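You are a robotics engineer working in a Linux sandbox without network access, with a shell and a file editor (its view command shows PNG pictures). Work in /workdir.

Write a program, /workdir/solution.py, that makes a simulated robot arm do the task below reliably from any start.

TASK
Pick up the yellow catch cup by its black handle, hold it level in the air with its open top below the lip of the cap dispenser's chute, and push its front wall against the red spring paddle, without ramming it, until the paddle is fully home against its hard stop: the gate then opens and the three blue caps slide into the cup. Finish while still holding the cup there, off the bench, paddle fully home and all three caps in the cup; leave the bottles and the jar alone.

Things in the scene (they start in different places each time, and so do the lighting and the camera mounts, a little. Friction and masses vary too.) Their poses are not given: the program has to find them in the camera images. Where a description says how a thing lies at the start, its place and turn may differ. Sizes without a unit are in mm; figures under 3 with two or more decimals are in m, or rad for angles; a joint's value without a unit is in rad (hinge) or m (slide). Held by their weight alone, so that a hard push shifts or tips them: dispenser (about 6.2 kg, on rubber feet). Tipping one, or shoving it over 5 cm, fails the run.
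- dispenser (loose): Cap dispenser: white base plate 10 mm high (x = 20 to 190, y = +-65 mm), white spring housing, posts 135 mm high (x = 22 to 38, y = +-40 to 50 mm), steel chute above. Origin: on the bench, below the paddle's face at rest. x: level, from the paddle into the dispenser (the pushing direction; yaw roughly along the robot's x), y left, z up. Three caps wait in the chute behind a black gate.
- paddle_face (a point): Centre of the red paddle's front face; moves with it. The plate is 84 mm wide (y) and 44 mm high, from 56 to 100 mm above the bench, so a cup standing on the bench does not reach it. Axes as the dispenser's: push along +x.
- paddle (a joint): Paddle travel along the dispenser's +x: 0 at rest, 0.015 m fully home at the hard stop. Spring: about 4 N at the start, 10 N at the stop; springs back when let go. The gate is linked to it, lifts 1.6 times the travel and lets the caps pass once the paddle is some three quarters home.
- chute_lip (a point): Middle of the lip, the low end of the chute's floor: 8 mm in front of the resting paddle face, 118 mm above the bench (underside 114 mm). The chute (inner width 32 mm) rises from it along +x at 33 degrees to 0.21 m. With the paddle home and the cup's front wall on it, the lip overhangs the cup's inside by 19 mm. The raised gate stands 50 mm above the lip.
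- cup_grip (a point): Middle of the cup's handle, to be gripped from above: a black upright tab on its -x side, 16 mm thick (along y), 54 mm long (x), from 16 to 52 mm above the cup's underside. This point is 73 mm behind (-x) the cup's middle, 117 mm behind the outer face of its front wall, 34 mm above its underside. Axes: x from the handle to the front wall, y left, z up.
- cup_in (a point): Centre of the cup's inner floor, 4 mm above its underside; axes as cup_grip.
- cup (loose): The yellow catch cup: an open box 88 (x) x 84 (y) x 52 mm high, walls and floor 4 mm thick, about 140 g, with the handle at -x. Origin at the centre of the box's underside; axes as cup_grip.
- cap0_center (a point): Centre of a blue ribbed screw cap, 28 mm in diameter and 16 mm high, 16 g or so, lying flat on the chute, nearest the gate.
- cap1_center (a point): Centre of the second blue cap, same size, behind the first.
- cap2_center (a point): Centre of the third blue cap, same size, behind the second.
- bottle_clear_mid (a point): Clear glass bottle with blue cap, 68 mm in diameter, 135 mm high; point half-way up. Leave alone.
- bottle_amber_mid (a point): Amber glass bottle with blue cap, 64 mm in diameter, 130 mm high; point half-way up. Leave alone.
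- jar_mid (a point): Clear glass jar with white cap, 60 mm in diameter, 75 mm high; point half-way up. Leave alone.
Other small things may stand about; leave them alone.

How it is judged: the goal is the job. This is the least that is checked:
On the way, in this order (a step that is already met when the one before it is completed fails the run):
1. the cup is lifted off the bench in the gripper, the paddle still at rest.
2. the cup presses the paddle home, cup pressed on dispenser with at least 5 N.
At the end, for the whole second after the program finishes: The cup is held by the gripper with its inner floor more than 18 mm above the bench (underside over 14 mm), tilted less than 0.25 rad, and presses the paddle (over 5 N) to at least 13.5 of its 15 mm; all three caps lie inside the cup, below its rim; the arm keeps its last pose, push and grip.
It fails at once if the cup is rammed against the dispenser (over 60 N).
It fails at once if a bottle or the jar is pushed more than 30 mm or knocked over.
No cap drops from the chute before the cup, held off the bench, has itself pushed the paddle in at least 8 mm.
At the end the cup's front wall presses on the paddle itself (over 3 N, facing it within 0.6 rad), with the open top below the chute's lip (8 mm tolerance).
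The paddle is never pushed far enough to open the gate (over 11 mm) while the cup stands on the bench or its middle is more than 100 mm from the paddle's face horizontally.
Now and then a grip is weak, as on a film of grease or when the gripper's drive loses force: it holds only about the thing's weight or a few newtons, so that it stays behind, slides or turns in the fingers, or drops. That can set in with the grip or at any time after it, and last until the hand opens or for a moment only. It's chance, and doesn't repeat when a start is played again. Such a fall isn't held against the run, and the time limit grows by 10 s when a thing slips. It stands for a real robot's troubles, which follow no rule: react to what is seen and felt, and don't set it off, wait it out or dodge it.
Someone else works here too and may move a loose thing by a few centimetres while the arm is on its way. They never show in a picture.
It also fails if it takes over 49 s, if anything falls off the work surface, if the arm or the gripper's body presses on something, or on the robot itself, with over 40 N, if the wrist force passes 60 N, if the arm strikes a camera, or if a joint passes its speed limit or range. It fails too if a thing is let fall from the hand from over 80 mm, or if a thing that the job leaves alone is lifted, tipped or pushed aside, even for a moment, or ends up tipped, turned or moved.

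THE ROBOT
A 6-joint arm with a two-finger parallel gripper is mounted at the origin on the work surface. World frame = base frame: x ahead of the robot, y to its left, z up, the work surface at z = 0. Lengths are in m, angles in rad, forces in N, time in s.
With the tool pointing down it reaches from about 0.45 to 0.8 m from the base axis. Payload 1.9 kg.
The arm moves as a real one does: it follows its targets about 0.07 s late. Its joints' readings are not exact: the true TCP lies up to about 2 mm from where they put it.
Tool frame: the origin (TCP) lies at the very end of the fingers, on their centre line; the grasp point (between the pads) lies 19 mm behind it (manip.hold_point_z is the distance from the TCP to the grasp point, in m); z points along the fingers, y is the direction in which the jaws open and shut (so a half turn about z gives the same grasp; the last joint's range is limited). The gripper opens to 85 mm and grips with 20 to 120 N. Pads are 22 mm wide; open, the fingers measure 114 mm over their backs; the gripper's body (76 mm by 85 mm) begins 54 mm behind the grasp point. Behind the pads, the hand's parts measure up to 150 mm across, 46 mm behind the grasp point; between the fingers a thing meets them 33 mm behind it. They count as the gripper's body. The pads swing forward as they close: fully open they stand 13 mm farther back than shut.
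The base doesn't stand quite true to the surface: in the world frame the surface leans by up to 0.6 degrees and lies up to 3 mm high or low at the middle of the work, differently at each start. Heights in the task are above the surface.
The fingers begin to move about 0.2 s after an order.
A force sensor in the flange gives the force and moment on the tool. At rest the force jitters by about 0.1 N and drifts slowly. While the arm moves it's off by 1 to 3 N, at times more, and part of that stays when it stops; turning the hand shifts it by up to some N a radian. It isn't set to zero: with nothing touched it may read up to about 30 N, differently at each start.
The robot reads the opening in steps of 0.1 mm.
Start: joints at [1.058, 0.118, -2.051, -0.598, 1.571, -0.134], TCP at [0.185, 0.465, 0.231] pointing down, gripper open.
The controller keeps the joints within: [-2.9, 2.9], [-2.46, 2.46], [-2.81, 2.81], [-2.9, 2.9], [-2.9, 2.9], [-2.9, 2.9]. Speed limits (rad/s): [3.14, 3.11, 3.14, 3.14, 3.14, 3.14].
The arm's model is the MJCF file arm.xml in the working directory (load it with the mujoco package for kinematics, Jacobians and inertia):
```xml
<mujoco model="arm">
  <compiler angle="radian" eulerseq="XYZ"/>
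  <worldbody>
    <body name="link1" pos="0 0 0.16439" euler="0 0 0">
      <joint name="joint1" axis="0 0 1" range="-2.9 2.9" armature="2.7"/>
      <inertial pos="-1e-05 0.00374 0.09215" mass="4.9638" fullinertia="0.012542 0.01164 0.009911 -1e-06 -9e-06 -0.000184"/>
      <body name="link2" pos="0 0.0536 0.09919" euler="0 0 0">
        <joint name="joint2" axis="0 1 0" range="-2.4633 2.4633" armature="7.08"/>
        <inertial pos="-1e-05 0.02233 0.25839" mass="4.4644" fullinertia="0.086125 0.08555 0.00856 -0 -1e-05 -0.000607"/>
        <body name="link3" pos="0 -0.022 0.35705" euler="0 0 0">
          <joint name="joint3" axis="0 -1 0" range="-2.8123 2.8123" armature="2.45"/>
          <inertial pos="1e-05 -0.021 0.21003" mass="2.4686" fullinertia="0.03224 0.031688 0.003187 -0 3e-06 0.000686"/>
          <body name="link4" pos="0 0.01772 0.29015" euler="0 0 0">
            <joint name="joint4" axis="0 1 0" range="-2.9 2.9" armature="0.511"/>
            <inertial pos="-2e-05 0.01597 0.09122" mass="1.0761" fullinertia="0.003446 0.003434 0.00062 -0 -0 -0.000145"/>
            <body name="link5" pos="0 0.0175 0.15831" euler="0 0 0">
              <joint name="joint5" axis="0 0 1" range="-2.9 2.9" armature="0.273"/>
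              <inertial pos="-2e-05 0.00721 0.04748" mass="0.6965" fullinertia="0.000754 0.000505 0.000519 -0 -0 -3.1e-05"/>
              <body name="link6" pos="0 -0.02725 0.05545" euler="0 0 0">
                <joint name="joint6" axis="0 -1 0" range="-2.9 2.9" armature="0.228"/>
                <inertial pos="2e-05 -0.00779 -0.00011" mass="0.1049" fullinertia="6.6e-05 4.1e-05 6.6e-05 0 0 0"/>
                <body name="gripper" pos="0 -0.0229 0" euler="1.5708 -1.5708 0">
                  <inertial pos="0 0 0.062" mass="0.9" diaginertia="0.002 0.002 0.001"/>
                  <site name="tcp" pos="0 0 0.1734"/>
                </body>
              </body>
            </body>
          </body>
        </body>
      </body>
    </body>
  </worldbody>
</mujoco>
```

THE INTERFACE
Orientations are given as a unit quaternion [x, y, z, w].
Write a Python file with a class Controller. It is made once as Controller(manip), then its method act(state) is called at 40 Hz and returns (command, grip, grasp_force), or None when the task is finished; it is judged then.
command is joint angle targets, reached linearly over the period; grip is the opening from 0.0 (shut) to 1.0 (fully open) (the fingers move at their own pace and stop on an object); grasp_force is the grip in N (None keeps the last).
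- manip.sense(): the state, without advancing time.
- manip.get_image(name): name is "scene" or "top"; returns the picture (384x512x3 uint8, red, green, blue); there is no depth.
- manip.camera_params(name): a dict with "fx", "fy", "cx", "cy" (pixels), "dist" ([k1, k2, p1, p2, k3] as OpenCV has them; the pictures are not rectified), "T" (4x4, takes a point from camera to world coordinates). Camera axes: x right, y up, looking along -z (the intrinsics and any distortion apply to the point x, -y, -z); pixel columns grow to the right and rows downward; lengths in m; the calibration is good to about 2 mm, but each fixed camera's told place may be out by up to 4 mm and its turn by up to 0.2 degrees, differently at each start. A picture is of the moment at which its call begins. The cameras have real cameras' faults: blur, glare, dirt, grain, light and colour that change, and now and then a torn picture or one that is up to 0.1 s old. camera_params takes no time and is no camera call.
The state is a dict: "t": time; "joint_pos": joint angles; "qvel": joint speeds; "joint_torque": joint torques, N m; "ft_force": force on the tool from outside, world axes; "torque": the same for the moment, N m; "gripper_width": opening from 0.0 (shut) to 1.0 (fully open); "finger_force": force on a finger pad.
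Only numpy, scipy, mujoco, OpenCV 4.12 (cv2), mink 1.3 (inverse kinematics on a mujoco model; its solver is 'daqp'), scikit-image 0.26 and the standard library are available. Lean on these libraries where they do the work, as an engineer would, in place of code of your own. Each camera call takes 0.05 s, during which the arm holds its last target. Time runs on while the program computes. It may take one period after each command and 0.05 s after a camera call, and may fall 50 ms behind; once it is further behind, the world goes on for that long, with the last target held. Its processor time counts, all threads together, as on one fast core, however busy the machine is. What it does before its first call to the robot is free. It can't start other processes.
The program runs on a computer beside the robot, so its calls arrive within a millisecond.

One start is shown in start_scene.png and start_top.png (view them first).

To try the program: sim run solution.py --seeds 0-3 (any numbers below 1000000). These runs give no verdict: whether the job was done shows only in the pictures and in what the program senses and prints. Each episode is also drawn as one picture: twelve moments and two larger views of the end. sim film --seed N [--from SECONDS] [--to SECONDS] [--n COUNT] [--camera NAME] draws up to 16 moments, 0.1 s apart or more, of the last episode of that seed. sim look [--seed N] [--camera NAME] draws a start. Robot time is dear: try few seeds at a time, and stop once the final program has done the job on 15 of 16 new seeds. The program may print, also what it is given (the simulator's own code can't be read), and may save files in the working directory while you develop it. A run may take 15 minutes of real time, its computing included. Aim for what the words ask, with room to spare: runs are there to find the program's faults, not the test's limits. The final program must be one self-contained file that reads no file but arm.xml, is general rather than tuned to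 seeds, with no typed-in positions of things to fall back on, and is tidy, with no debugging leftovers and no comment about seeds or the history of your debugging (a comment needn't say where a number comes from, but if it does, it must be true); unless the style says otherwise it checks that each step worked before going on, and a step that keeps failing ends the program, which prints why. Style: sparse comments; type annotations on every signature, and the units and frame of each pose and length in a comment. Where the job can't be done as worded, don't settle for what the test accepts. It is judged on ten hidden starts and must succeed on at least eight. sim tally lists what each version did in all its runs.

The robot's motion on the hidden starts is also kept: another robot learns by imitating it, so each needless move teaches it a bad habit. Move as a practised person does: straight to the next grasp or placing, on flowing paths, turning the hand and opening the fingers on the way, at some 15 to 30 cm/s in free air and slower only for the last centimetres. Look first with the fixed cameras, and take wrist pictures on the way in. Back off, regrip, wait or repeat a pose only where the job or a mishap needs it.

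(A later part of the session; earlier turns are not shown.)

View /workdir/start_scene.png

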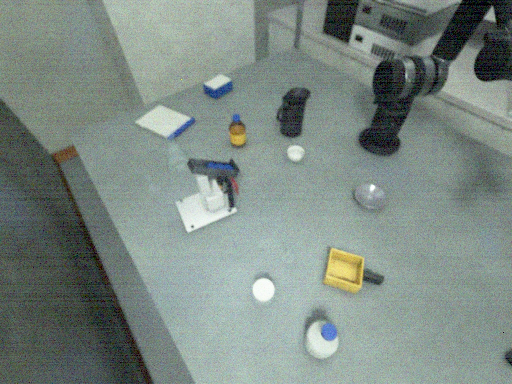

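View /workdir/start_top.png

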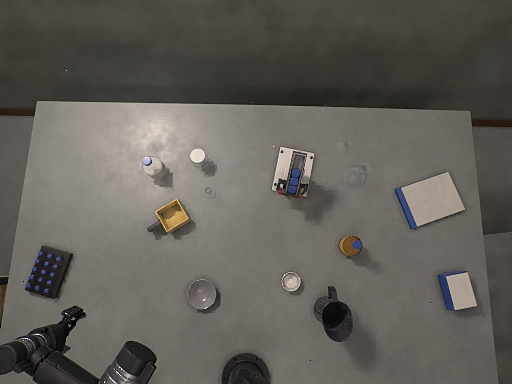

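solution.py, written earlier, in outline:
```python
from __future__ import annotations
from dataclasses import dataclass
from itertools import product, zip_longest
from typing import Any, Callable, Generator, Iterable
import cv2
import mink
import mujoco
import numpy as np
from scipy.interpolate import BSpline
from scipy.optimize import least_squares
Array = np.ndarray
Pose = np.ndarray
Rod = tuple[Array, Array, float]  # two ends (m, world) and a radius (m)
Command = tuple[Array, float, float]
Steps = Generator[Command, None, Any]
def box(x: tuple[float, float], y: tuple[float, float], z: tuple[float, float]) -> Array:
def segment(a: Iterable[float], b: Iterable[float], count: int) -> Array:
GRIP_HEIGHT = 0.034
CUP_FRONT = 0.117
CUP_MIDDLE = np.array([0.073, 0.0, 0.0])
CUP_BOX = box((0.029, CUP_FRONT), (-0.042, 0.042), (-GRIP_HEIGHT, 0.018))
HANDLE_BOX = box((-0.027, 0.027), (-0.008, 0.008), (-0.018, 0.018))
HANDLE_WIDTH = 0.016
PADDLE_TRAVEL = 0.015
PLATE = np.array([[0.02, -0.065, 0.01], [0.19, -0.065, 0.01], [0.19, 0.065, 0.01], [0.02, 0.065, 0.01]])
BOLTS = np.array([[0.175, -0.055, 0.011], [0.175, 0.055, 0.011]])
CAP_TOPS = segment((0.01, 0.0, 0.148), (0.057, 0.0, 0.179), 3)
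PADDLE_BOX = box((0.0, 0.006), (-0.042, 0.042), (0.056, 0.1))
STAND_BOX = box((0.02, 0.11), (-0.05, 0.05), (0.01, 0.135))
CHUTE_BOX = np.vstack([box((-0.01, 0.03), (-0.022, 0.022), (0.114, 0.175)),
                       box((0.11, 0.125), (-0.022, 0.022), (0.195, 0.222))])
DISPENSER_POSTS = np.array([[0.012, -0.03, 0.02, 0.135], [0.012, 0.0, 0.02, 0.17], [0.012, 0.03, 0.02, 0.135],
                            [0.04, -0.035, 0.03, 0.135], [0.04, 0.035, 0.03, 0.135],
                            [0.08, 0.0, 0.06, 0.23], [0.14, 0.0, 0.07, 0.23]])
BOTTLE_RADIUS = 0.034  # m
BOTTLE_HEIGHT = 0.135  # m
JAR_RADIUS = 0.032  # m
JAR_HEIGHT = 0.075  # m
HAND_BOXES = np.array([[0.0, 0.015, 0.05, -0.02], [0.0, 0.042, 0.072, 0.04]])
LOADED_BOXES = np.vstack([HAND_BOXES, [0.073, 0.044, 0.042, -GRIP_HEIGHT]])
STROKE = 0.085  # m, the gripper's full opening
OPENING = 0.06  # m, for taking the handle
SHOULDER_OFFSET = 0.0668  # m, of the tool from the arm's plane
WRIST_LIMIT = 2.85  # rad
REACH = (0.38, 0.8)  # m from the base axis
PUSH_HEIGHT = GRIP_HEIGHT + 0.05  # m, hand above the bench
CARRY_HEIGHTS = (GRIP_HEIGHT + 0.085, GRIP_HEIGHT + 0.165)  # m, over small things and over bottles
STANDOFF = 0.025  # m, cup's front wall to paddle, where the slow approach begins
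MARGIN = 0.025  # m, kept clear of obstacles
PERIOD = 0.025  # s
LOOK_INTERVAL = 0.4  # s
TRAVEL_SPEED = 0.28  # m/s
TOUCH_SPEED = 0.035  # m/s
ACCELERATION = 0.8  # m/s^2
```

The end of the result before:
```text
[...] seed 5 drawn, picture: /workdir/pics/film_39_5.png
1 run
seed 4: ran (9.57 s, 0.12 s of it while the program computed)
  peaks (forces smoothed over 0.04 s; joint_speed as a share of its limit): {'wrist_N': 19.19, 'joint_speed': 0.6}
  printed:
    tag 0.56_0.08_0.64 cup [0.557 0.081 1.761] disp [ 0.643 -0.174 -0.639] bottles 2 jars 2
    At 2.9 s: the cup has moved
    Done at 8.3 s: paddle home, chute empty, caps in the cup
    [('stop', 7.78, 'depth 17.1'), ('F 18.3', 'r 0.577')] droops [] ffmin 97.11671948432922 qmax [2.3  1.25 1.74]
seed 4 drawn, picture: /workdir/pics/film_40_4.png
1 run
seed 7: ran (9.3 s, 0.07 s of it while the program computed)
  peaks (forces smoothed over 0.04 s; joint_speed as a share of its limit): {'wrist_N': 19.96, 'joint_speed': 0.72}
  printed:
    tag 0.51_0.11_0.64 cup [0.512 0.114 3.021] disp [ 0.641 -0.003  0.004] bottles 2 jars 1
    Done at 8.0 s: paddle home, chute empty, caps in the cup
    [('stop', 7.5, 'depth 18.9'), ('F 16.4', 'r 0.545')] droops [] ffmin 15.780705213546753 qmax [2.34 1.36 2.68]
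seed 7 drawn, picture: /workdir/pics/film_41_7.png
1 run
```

```bash
cd /workdir; . mk.sh; python - <<'E'
import pickle,numpy as np
from solution import *
L,ims,cams,S,EV=pickle.load(open('logs/0.51_0.11_0.64.pkl','rb'))
for st,p,h,q in L:
    if 3<st['t'] and st['finger_force']<95: print(round(st['t'],3),h.round(3),round(st['gripper_width']*85,2),round(st['finger_force']))
print([e for e in EV if e[1]=='droop'])
E
mk e "'press',0.016,99,0.0161,True" 13; sim film --seed 13 --from 7 --to 15 --n 16; sim film --seed 7 --from 2.7 --to 5.7 --n 16
```

View /workdir/pics/film_41_7.png

```text
3.025 [0.511 0.115 0.038 2.773 0.   ] 59.96 0
3.05 [0.511 0.115 0.036 2.773 0.   ] 59.96 0
3.125 [0.511 0.115 0.034 2.773 0.   ] 54.21 0
3.2 [0.511 0.115 0.033 2.772 0.   ] 43.13 0
3.225 [0.511 0.115 0.034 2.772 0.   ] 39.4 0
3.25 [0.511 0.114 0.034 2.772 0.   ] 35.68 0
3.275 [0.511 0.114 0.034 2.772 0.   ] 31.95 0
3.3 [0.511 0.114 0.034 2.772 0.   ] 28.12 0
3.325 [0.511 0.114 0.034 2.772 0.   ] 24.39 0
3.35 [0.511 0.114 0.034 2.772 0.   ] 20.77 9
3.375 [0.512 0.114 0.034 2.772 0.   ] 17.36 23
4.85 [0.485 0.019 0.12  1.155 0.   ] 15.12 72
4.875 [0.484 0.018 0.12  1.105 0.   ] 15.66 30
4.9 [0.483 0.017 0.12  1.059 0.   ] 15.76 16
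[(3.85, 'droop', 0.0, 0.012), (4.25, 'droop', 0.0, 0.012), (4.67, 'droop', 0.0, 0.016), (5.08, 'droop', 0.0, 0.032), (5.47, 'droop', 0.0, 0.016), (5.75, 'droop', 0.0, 0.028), (6.15, 'droop', 0.0, 0.035), (6.55, 'droop', 0.0, 0.015), (7.8, 'droop', 0.0, 0.031)]
seed 13: ran (14.52 s, 0.07 s of it while the program computed)
  peaks (forces smoothed over 0.04 s; joint_speed as a share of its limit): {'wrist_N': 17.82, 'joint_speed': 0.31}; upsets: ['cup was moved 32 mm at 1.6 s']
  printed:
    tag 0.58_0.25_0.64 cup [ 0.582  0.253 -0.114] disp [ 0.638 -0.125  0.142] bottles 2 jars 4
    At 1.8 s: the cup has moved
    inject 7.1417
    At 7.5 s: the push on the paddle has faded
    Done at 13.2 s: paddle home, chute empty, caps in the cup
    [('stop', 7.22, 'depth 16.5'), ('stop', 12.72, 'depth 14.4'), ('F 16.8', 'r 0.556')] droops [0.5] ffmin 97.0 qmax [2.37 1.53 0.62]
seed 13 drawn, picture: /workdir/pics/film_42_13.png
1 run
picture: /workdir/pics/part_5_13.png
picture: /workdir/pics/part_6_7.png
```

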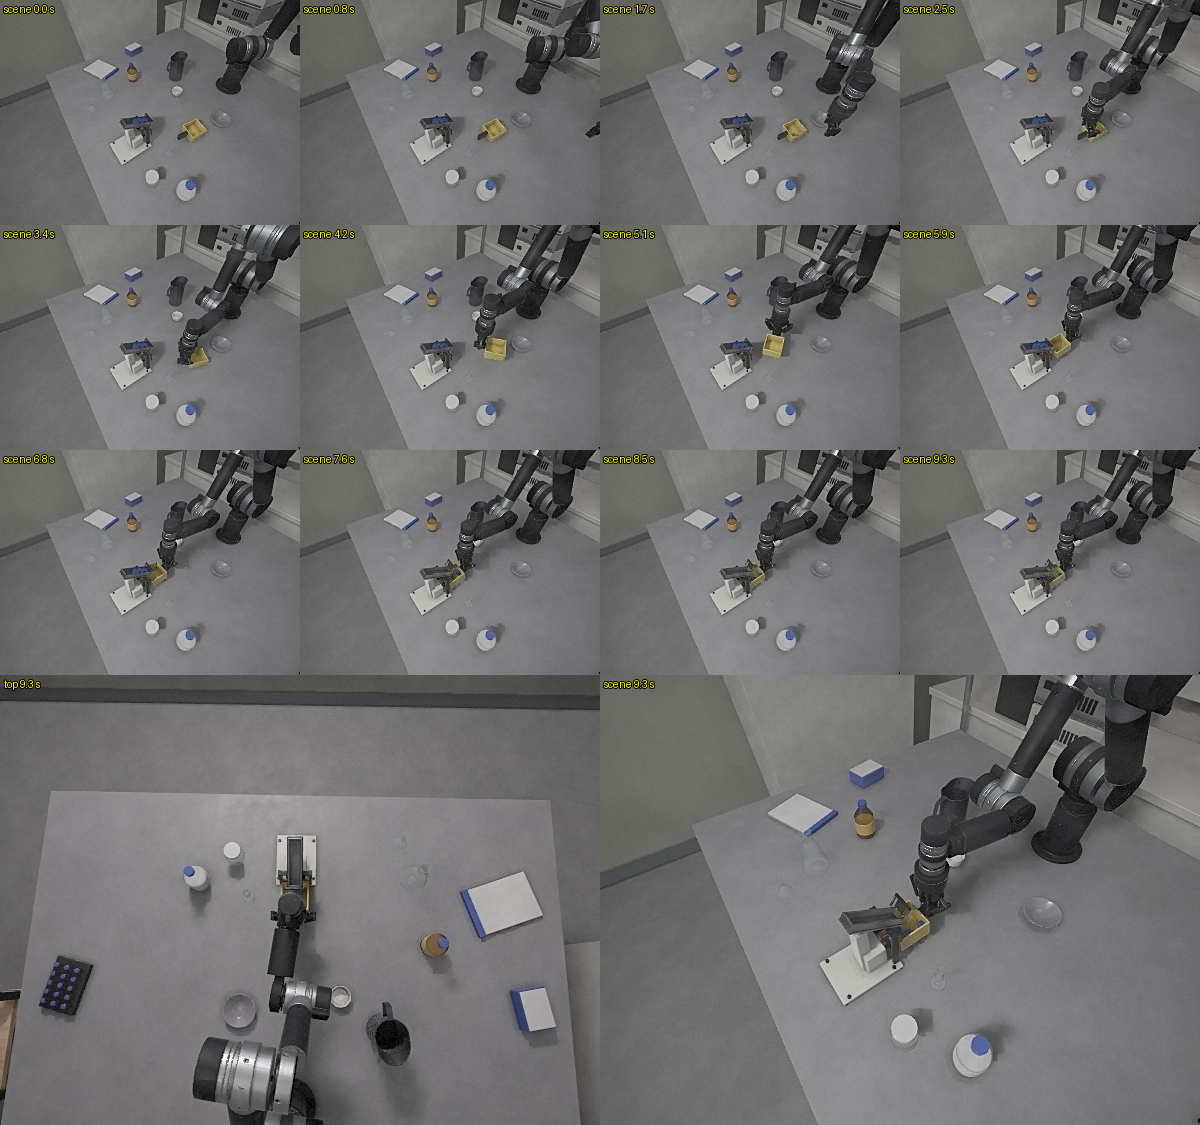

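View /workdir/pics/film_42_13.png

```bash
cd /workdir; sed -n '/^# The job/,$p' solution.py; awk 'length>120' solution.py; wc -l solution.py; python t7.py | awk '/logs/{print} /v0.00 d  [12]/{print}'
```

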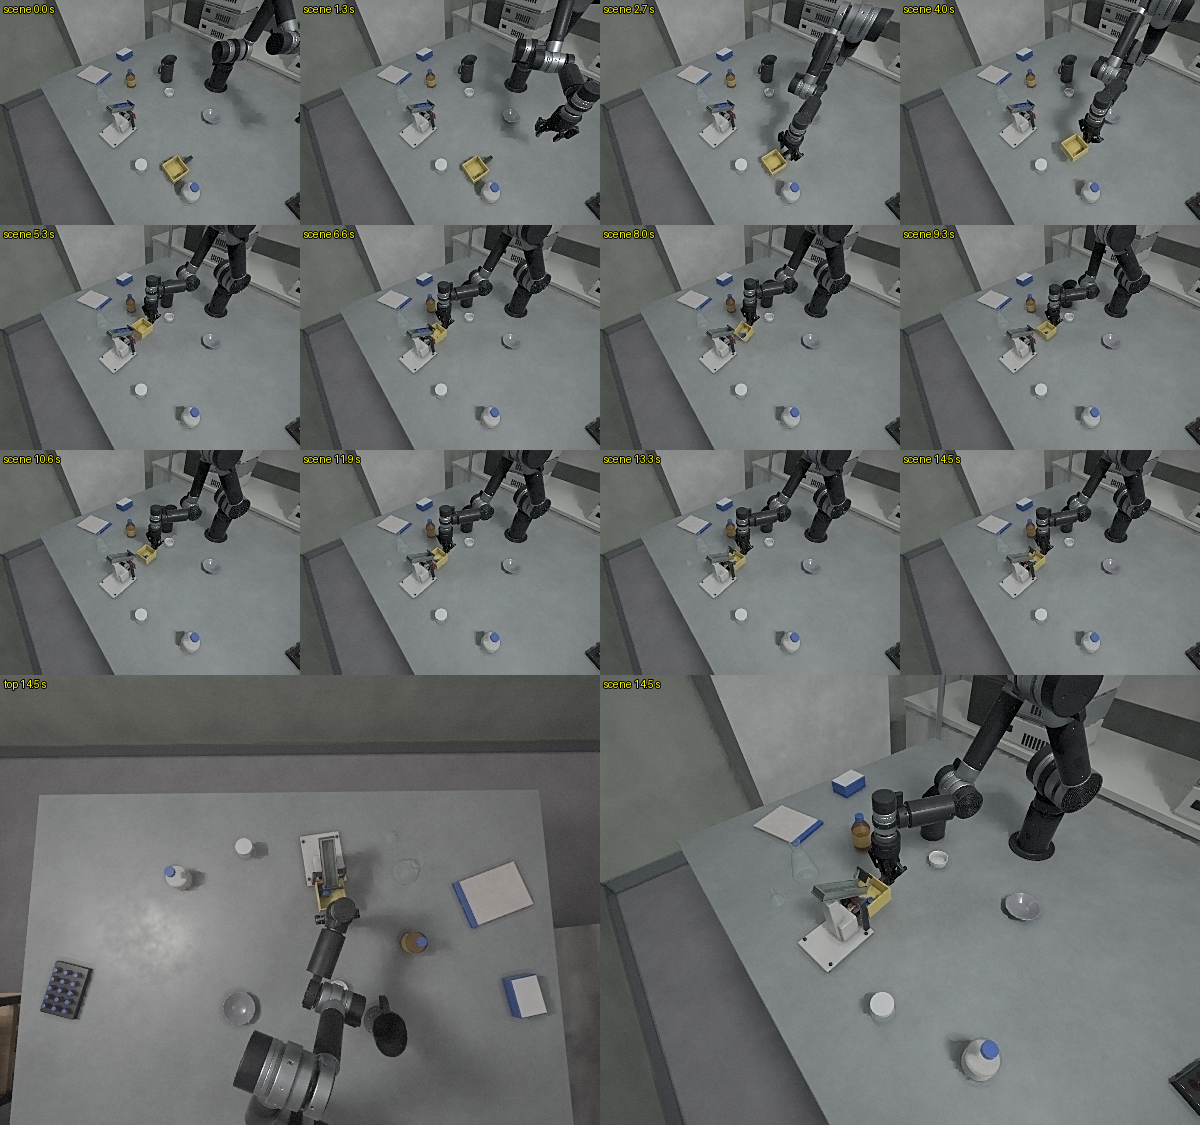

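```text
# The job

class Controller:
    def __init__(self, manip: Any) -> None:
        self.manip = manip
        self.arm = Arm(manip.hold_point_z)
        self.scene = Scene()
        self.state: dict[str, Any] = {}
        self.joints = np.zeros(6)  # last target
        self.pose: Pose = np.zeros(5)  # where the hand is sent
        self.coast: list[Pose] = []  # offsets from it, step by step, while a broken-off move dies away
        self.opening = STROKE  # m
        self.grip_force = GRIP_FORCE
        self.holding = False
        self.weak_steps = 0  # steps in a row with little force on the pads
        self.script = self.job()

    def act(self, state: dict[str, Any]) -> Command | None:
        self.state = state
        self.weak_steps = self.weak_steps + 1 if state["finger_force"] < 0.25 * GRIP_FORCE else 0
        try:
            return next(self.script, None)
        except Failure as failure:
            print(f"Stopped at {state['t']:.1f} s: {failure}")
            return None

    def job(self) -> Steps:
        self.joints = np.array(self.state["joint_pos"])
        self.pose = self.arm.hand(self.joints)
        if not any(self.scene.survey(self.look("top"), self.look("scene")) for _ in range(ATTEMPTS)):
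            raise Failure("the cup and the dispenser could not both be found")
        for _ in range(ATTEMPTS):
            try:
                if not self.holding:
                    yield from self.pick()
                yield from self.carry()
                rest = yield from self.press()
                yield from self.collect(rest)
                print(f"Done at {self.state['t']:.1f} s: paddle home, chute empty, caps in the cup")
                return
            except Mishap as mishap:
                trouble = self.report(mishap)
                yield from self.recover(mishap)
        raise Failure(f"no success in {ATTEMPTS} attempts; last, {trouble}")

    def report(self, mishap: Mishap) -> str:
        print(f"At {self.state['t']:.1f} s: {mishap}")
        return str(mishap)

    # Sensing

    def hand(self) -> Pose:
        return self.arm.hand(self.state["joint_pos"], self.pose[3])

    def width(self) -> float:
        """The gap (m) between the pads."""
        return self.state["gripper_width"] * STROKE

    def push_force(self) -> float:
        """Force against the hand's x, sensor offset included."""
        return float(-self.state["ft_force"][:2] @ heading(self.pose[3]))

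    def depth(self) -> float:
        """Place (m) of the cup's front wall along the dispenser's x."""
        return float(local(self.scene.dispenser, shifted(self.hand(), CUP_FRONT)[:3])[0])

    def look(self, name: str) -> View:
        self.state = self.manip.sense()
        joints, speeds = self.state["joint_pos"], self.state["qvel"]
        rods = [rod for age in (0.0, 0.06) for rod in self.arm.rods(joints - speeds * age, self.width())]
        view = View(name, self.manip.get_image(name), self.manip.camera_params(name), rods)
        view.hide_bottles(self.scene.bottles)
        return view

    def droop(self, view: View) -> float:
        """The cup's pitch in the fingers, in the picture just taken."""
        hand = self.hand()
        before = self.arm.hand(self.state["joint_pos"] - 0.05 * self.state["qvel"], hand[3])
        return self.scene.droop(view, hand, (hand - before) / 0.05)

    def handle_between_pads(self) -> bool:
        return abs(self.width() - HANDLE_WIDTH) < 0.005

    def feel_grip(self) -> None:
        if not self.handle_between_pads():
            raise Slipped("the handle is not between the fingers")
        if self.weak_steps >= 2:
            raise Slipped("the grip has lost its force")

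    def feel_push(self, rest: float) -> None:
        if self.push_force() - rest < HOME_FORCE - 2:
            raise Slipped("the push on the paddle has faded")

    def check_seating(self, view: View) -> None:
        if (pitch := self.droop(view)) > TILT_LIMIT:
            raise Slipped(f"the cup has turned in the fingers by {pitch:.2f} rad")
        if self.scene.cup_missing(view, self.hand()):
            raise Slipped("the cup is not where the hand should hold it")

    def watch_cup(self) -> None:
        if not self.scene.track_cup(self.look("scene")):
            self.scene.track_cup(self.look("top"))

    def watch_load(self) -> None:
        view = self.look("scene")
        self.check_seating(view)
        self.scene.check_dispenser(view)

    # Moving

    def command(self, pose: Pose) -> Command:
        self.pose = pose
        self.joints = self.arm.joints(pose + self.coast.pop(0) if self.coast else pose, self.joints)
        return self.joints, self.opening / STROKE, self.grip_force

    def wait(self, seconds: float) -> Steps:
        for _ in range(round(seconds / PERIOD)):
            yield self.command(self.pose)

    def follow(self, path: Array, times: Array, feel: Callable[[], None] | None = None,
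               watch: Callable[[], None] | None = None, looks: Iterable[float] = (), grace: float = 0.3) -> Steps:
        """Run along hand poses, feeling at every step and watching at the given times.

        A bump after the grace time stops the hand at once. On another mishap it coasts out along the
        path, under whatever move comes next.
        """
        def pose_at(time: float) -> Pose:
            return np.array([np.interp(time, times, column) for column in path.T])

        path = within_wrist(self.pose, self.joints[5], path)
        looks, clock, owed, usual = sorted(looks), 0.0, 0.0, self.state["ft_force"]
        while clock < times[-1]:
            # A picture holds the target for two periods: one is made up before it and one after.
            due = bool(looks) and clock >= looks[0]
            clock += PERIOD + owed + PERIOD * due
            owed = PERIOD * due
            yield self.command(pose_at(clock))
            force = self.state["ft_force"]
            if clock > grace and np.linalg.norm(force - usual) > BUMP_FORCE:
                self.pose, self.coast = self.hand(), []
                raise Blocked("the hand ran into something")
            usual = usual + (force - usual) * (0.05 if clock > grace else 1.0)
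            try:
                if feel:
                    feel()
                if due:
                    looks.pop(0)
                    watch()
            except Mishap:
                poses = [pose_at(time) for time in clock + np.cumsum(np.linspace(PERIOD, 0, 10))]
                self.coast = [pose - poses[-1] + earlier
                              for pose, earlier in zip_longest(poses, self.coast, fillvalue=0.0)]
                self.pose = poses[-1]
                raise

    def move(self, *poses: Pose, speed: float = TRAVEL_SPEED) -> Steps:
        """Go to the last hand pose, rounding the others, at up to that speed (m/s)."""
        path = curve([self.pose, *poses])
        yield from self.follow(path, timing(path, speed))

    # Steps

    def pick(self) -> Steps:
        for _ in range(ATTEMPTS):
            try:
                yield from self.reach()
                yield from self.close()
                return
            except Mishap as mishap:
                trouble = self.report(mishap)
                if isinstance(mishap, Moved) and self.opening == OPENING:
                    continue
                missed = isinstance(mishap, Slipped) and not self.handle_between_pads()
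                yield from self.release()
                if isinstance(mishap, Blocked):
                    yield from self.move(shifted(self.pose, up=0.04))
                yield from self.find_cup(None if missed else self.scene.cup[3])
        raise Failure(f"the handle could not be taken; last, {trouble}")

    def reach(self) -> Steps:
        def close_on_arrival() -> None:
            if self.pose[2] < goal[2] + 0.01 and distances(np.array([self.pose, goal]))[0] < 0.011:
                self.opening = 0.0

        goal = grasp_pose(self.pose, self.joints[5], self.scene.cup, self.scene.standoff())
        path = reach_path(self.pose, goal, self.scene.obstacles())
        times = timing(path, np.interp(path[:, 2], (0.04, 0.07, 0.13), (0.08, 0.11, TRAVEL_SPEED)))
        last = times[path[:, 2] > 0.105].max(initial=0.0)
        looks = [time for time in last - LOOK_INTERVAL * np.arange(3) if time > 0.3]
        self.opening, self.grip_force = OPENING, GRIP_FORCE
        yield from self.follow(path, times, close_on_arrival, self.watch_cup, looks)

    def close(self) -> Steps:
        """Shut the fingers, and use the time they take for a last look round."""
        self.opening = 0.0
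        self.scene.track_cup(self.look("scene"))
        yield self.command(self.pose)
        top = self.look("top")
        self.scene.track_bottles(top)
        try:
            self.scene.check_dispenser(top)
        except Moved as mishap:
            self.report(mishap)
            self.scene.locate_dispenser([top])
        widths = [STROKE] * 2
        while len(widths) < 40 and not (widths[-1] < 0.03 and abs(widths[-1] - widths[-2]) < 0.0003):
            yield self.command(self.pose)
            widths.append(self.width())
        self.feel_grip()
        self.pose[3] = self.scene.cup[3] + wrap(self.pose[3] - self.scene.cup[3], np.pi)
        self.holding = True

    def carry(self) -> Steps:
        goals = [goal for goal in turns_to(self.pose, self.scene.standoff(), 2 * np.pi)
                 if abs(wrist_angle(self.pose, self.joints[5], goal)) < WRIST_LIMIT + 0.02]
        if not goals:
            raise Slipped("the wrist cannot turn the cup to the paddle with this grasp")
        path = carry_path(self.pose, goals, self.scene.obstacles())
        times = timing(path, TRAVEL_SPEED, TOUCH_SPEED)
        looks = np.arange(0.4, times[-1] - 0.15, LOOK_INTERVAL)
        yield from self.follow(path, times, self.feel_grip, self.watch_load, looks)

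    def press(self) -> Steps:
        """Push the paddle to its stop; returns the force reading from before the touch."""
        while True:
            rest = yield from self.touch()
            start, speed, push = self.depth() - 0.001, TOUCH_SPEED, TOUCH_FORCE
            while TOUCH_FORCE / 2 < push < HOME_FORCE:
                travel = self.depth() - start
                if travel > PADDLE_TRAVEL + 0.007:
                    raise Slipped("the cup gave way before the paddle's stop")
                if travel > PADDLE_TRAVEL / 2:
                    self.scene.chute_full = False
                speed = max(speed - 0.006, 0.025 if travel < PADDLE_TRAVEL - 0.004 else 0.01)
                yield self.command(shifted(self.pose, speed * PERIOD))
                self.feel_grip()
                push = self.push_force() - rest
            travel = self.depth() - start
            if push >= HOME_FORCE:
                if travel < PADDLE_TRAVEL - 0.007:
                    raise Blocked("the cup stopped short of the paddle's full travel")
                return rest
            # A push that ends at once was sensor noise; one that ends later is a slip.
            if travel > 0.004:
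                raise Slipped("the push on the paddle was lost")

    def touch(self) -> Steps:
        """Creep forward until the paddle pushes back; returns the force reading from before."""
        forces = [self.push_force()]
        while self.depth() < 0.02:
            yield self.command(shifted(self.pose, TOUCH_SPEED * PERIOD))
            self.feel_grip()
            forces.append(self.push_force())
            rest = float(np.median(forces[-14:-3] or forces))
            if len(forces) > 4 and min(forces[-2:]) - rest > TOUCH_FORCE:
                return rest
            if len(forces) % 14 == 4:
                self.watch_load()
        raise Slipped("the paddle gave no push back")

    def collect(self, rest: float) -> Steps:
        """Keep the paddle on its stop until the chute is empty and the caps lie in the cup."""
        for _ in range(8):
            for _ in range(10):
                error = HOLD_FORCE - (self.push_force() - rest)
                yield self.command(shifted(self.pose, float(np.clip(error * 1e-5, -1e-4, 1e-4))))
                self.feel_grip()
            self.feel_push(rest)
            top = self.look("top")
            if self.scene.chute_empty(top):
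                break
        else:
            raise Blocked("caps stay in the chute")
        side = self.look("scene")
        self.check_seating(side)
        yield from self.wait(0.15)
        self.feel_grip()
        self.feel_push(rest)
        inside = place(self.pose, CUP_BOX)
        if sum(np.sum(view.blue[view.mask(inside) > 0] > 0.08) for view in (top, side)) < 8:
            raise Failure("the chute is empty, but no caps show in the cup")

    # Putting things right

    def recover(self, mishap: Mishap) -> Steps:
        yield from self.wait(PERIOD * len(self.coast))
        gap = -self.depth()
        if gap < STANDOFF + 0.01 and abs(local(self.scene.dispenser, self.pose[:3])[1]) < 0.03:
            yield from self.move(shifted(self.pose, gap - STANDOFF - 0.015), speed=0.15)
        elif isinstance(mishap, Blocked):
            yield from self.move(shifted(self.pose, -0.02, up=0.02), speed=0.15)
        if isinstance(mishap, Slipped):
            yield from self.regrip()
        elif not any(self.scene.locate_dispenser([self.look("top"), self.look("scene")]) for _ in range(3)):
            raise Failure("the dispenser is out of sight")

    def regrip(self) -> Steps:
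        """Set the cup down, if it is still in the fingers, and find it again for a fresh grasp."""
        at_pick = np.linalg.norm(self.pose[:2] - self.scene.cup[:2]) < 0.03
        if self.handle_between_pads():
            yield from self.put_down(at_pick)
        yaw = self.pose[3] if at_pick or self.handle_between_pads() else None
        yield from self.release()
        yield from self.find_cup(yaw)

    def put_down(self, at_pick: bool) -> Steps:
        """Lower the cup in a light grip, which lets the bench turn it level again."""
        self.grip_force = LIGHT_GRIP
        if at_pick:
            spot = np.r_[self.scene.cup[:3], self.pose[3:]]
        else:
            # A drooping cup is laid down about its front bottom edge.
            pitch = self.droop(self.look("scene"))
            edge = CUP_FRONT * np.cos(pitch) - GRIP_HEIGHT * np.sin(pitch)
            spot = free_spot(at_height(shifted(self.pose, edge - CUP_FRONT), GRIP_HEIGHT), self.scene.obstacles())
        above = at_height(spot, 0.7 * self.pose[2] + 0.3 * spot[2])
        path = curve([self.pose, (self.pose + above) / 2, above, spot])
        try:
            yield from self.follow(path, timing(path, np.interp(path[:, 2], (0.05, 0.08), (0.04, 0.12))), grace=0.0)
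        except Blocked:
            return  # the bench has taken the cup

    def release(self) -> Steps:
        self.opening, self.holding = OPENING, False
        for _ in range(40):
            yield self.command(self.pose)
            if self.width() > OPENING - 0.01:
                break

    def find_cup(self, yaw: float | None) -> Steps:
        """Locate the cup anew, taking the hand out of the cameras' way only if it hides too much."""
        for attempt in range(ATTEMPTS):
            if attempt == 2:
                bearing = np.arctan2(self.pose[1], self.pose[0]) + 0.55
                aside = np.r_[0.48 * heading(bearing), 0.23, self.pose[3] + 0.55, 0.0]
                yield from self.move(at_height(self.pose, 0.2), at_height(self.pose, 0.24), aside)
            if self.scene.locate_cup([self.look("top"), self.look("scene")], yaw):
                return
            yield from self.wait(0.1)
        raise Failure("the cup is not to be seen standing upright on the bench")
1084 solution.py
logs/0.37_0.21_0.57.pkl
  15.70 v0.00 d  18 [ 0.64 -0.04  0.04  0.45 41.  ] [1.13 0.45 0.29] [3.6  2.91 0.75]
logs/0.39_0.27_0.62.pkl
   6.60 v0.00 d  16 [ 1.15  0.03  0.11  8.1  42.  ] [1.45 0.34 0.33] [3.12 2.   0.8 ]
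logs/0.44_0.20_0.59.pkl
   7.56 v0.00 d  15 [ 0.78 -0.06  0.12  7.35 34.  ] [1.86 1.05 0.35] [3.22 2.4  0.81]
logs/0.47_0.07_0.63.pkl
  15.13 v0.00 d  18 [ 0.91 -0.01  0.02 -0.17 48.  ] [1.15 0.22 0.28] [3.04 2.1  0.74]
Traceback (most recent call last):
  File "/workdir/t7.py", line 20, in <module>
    L,ims,cams,SS,EV=pickle.load(open(f,'rb'));S=Scene();vars(S).update(SS);print(f)
                     ~~~~~~~~~~~^^^^^^^^^^^^^^
EOFError: Ran out of input
```

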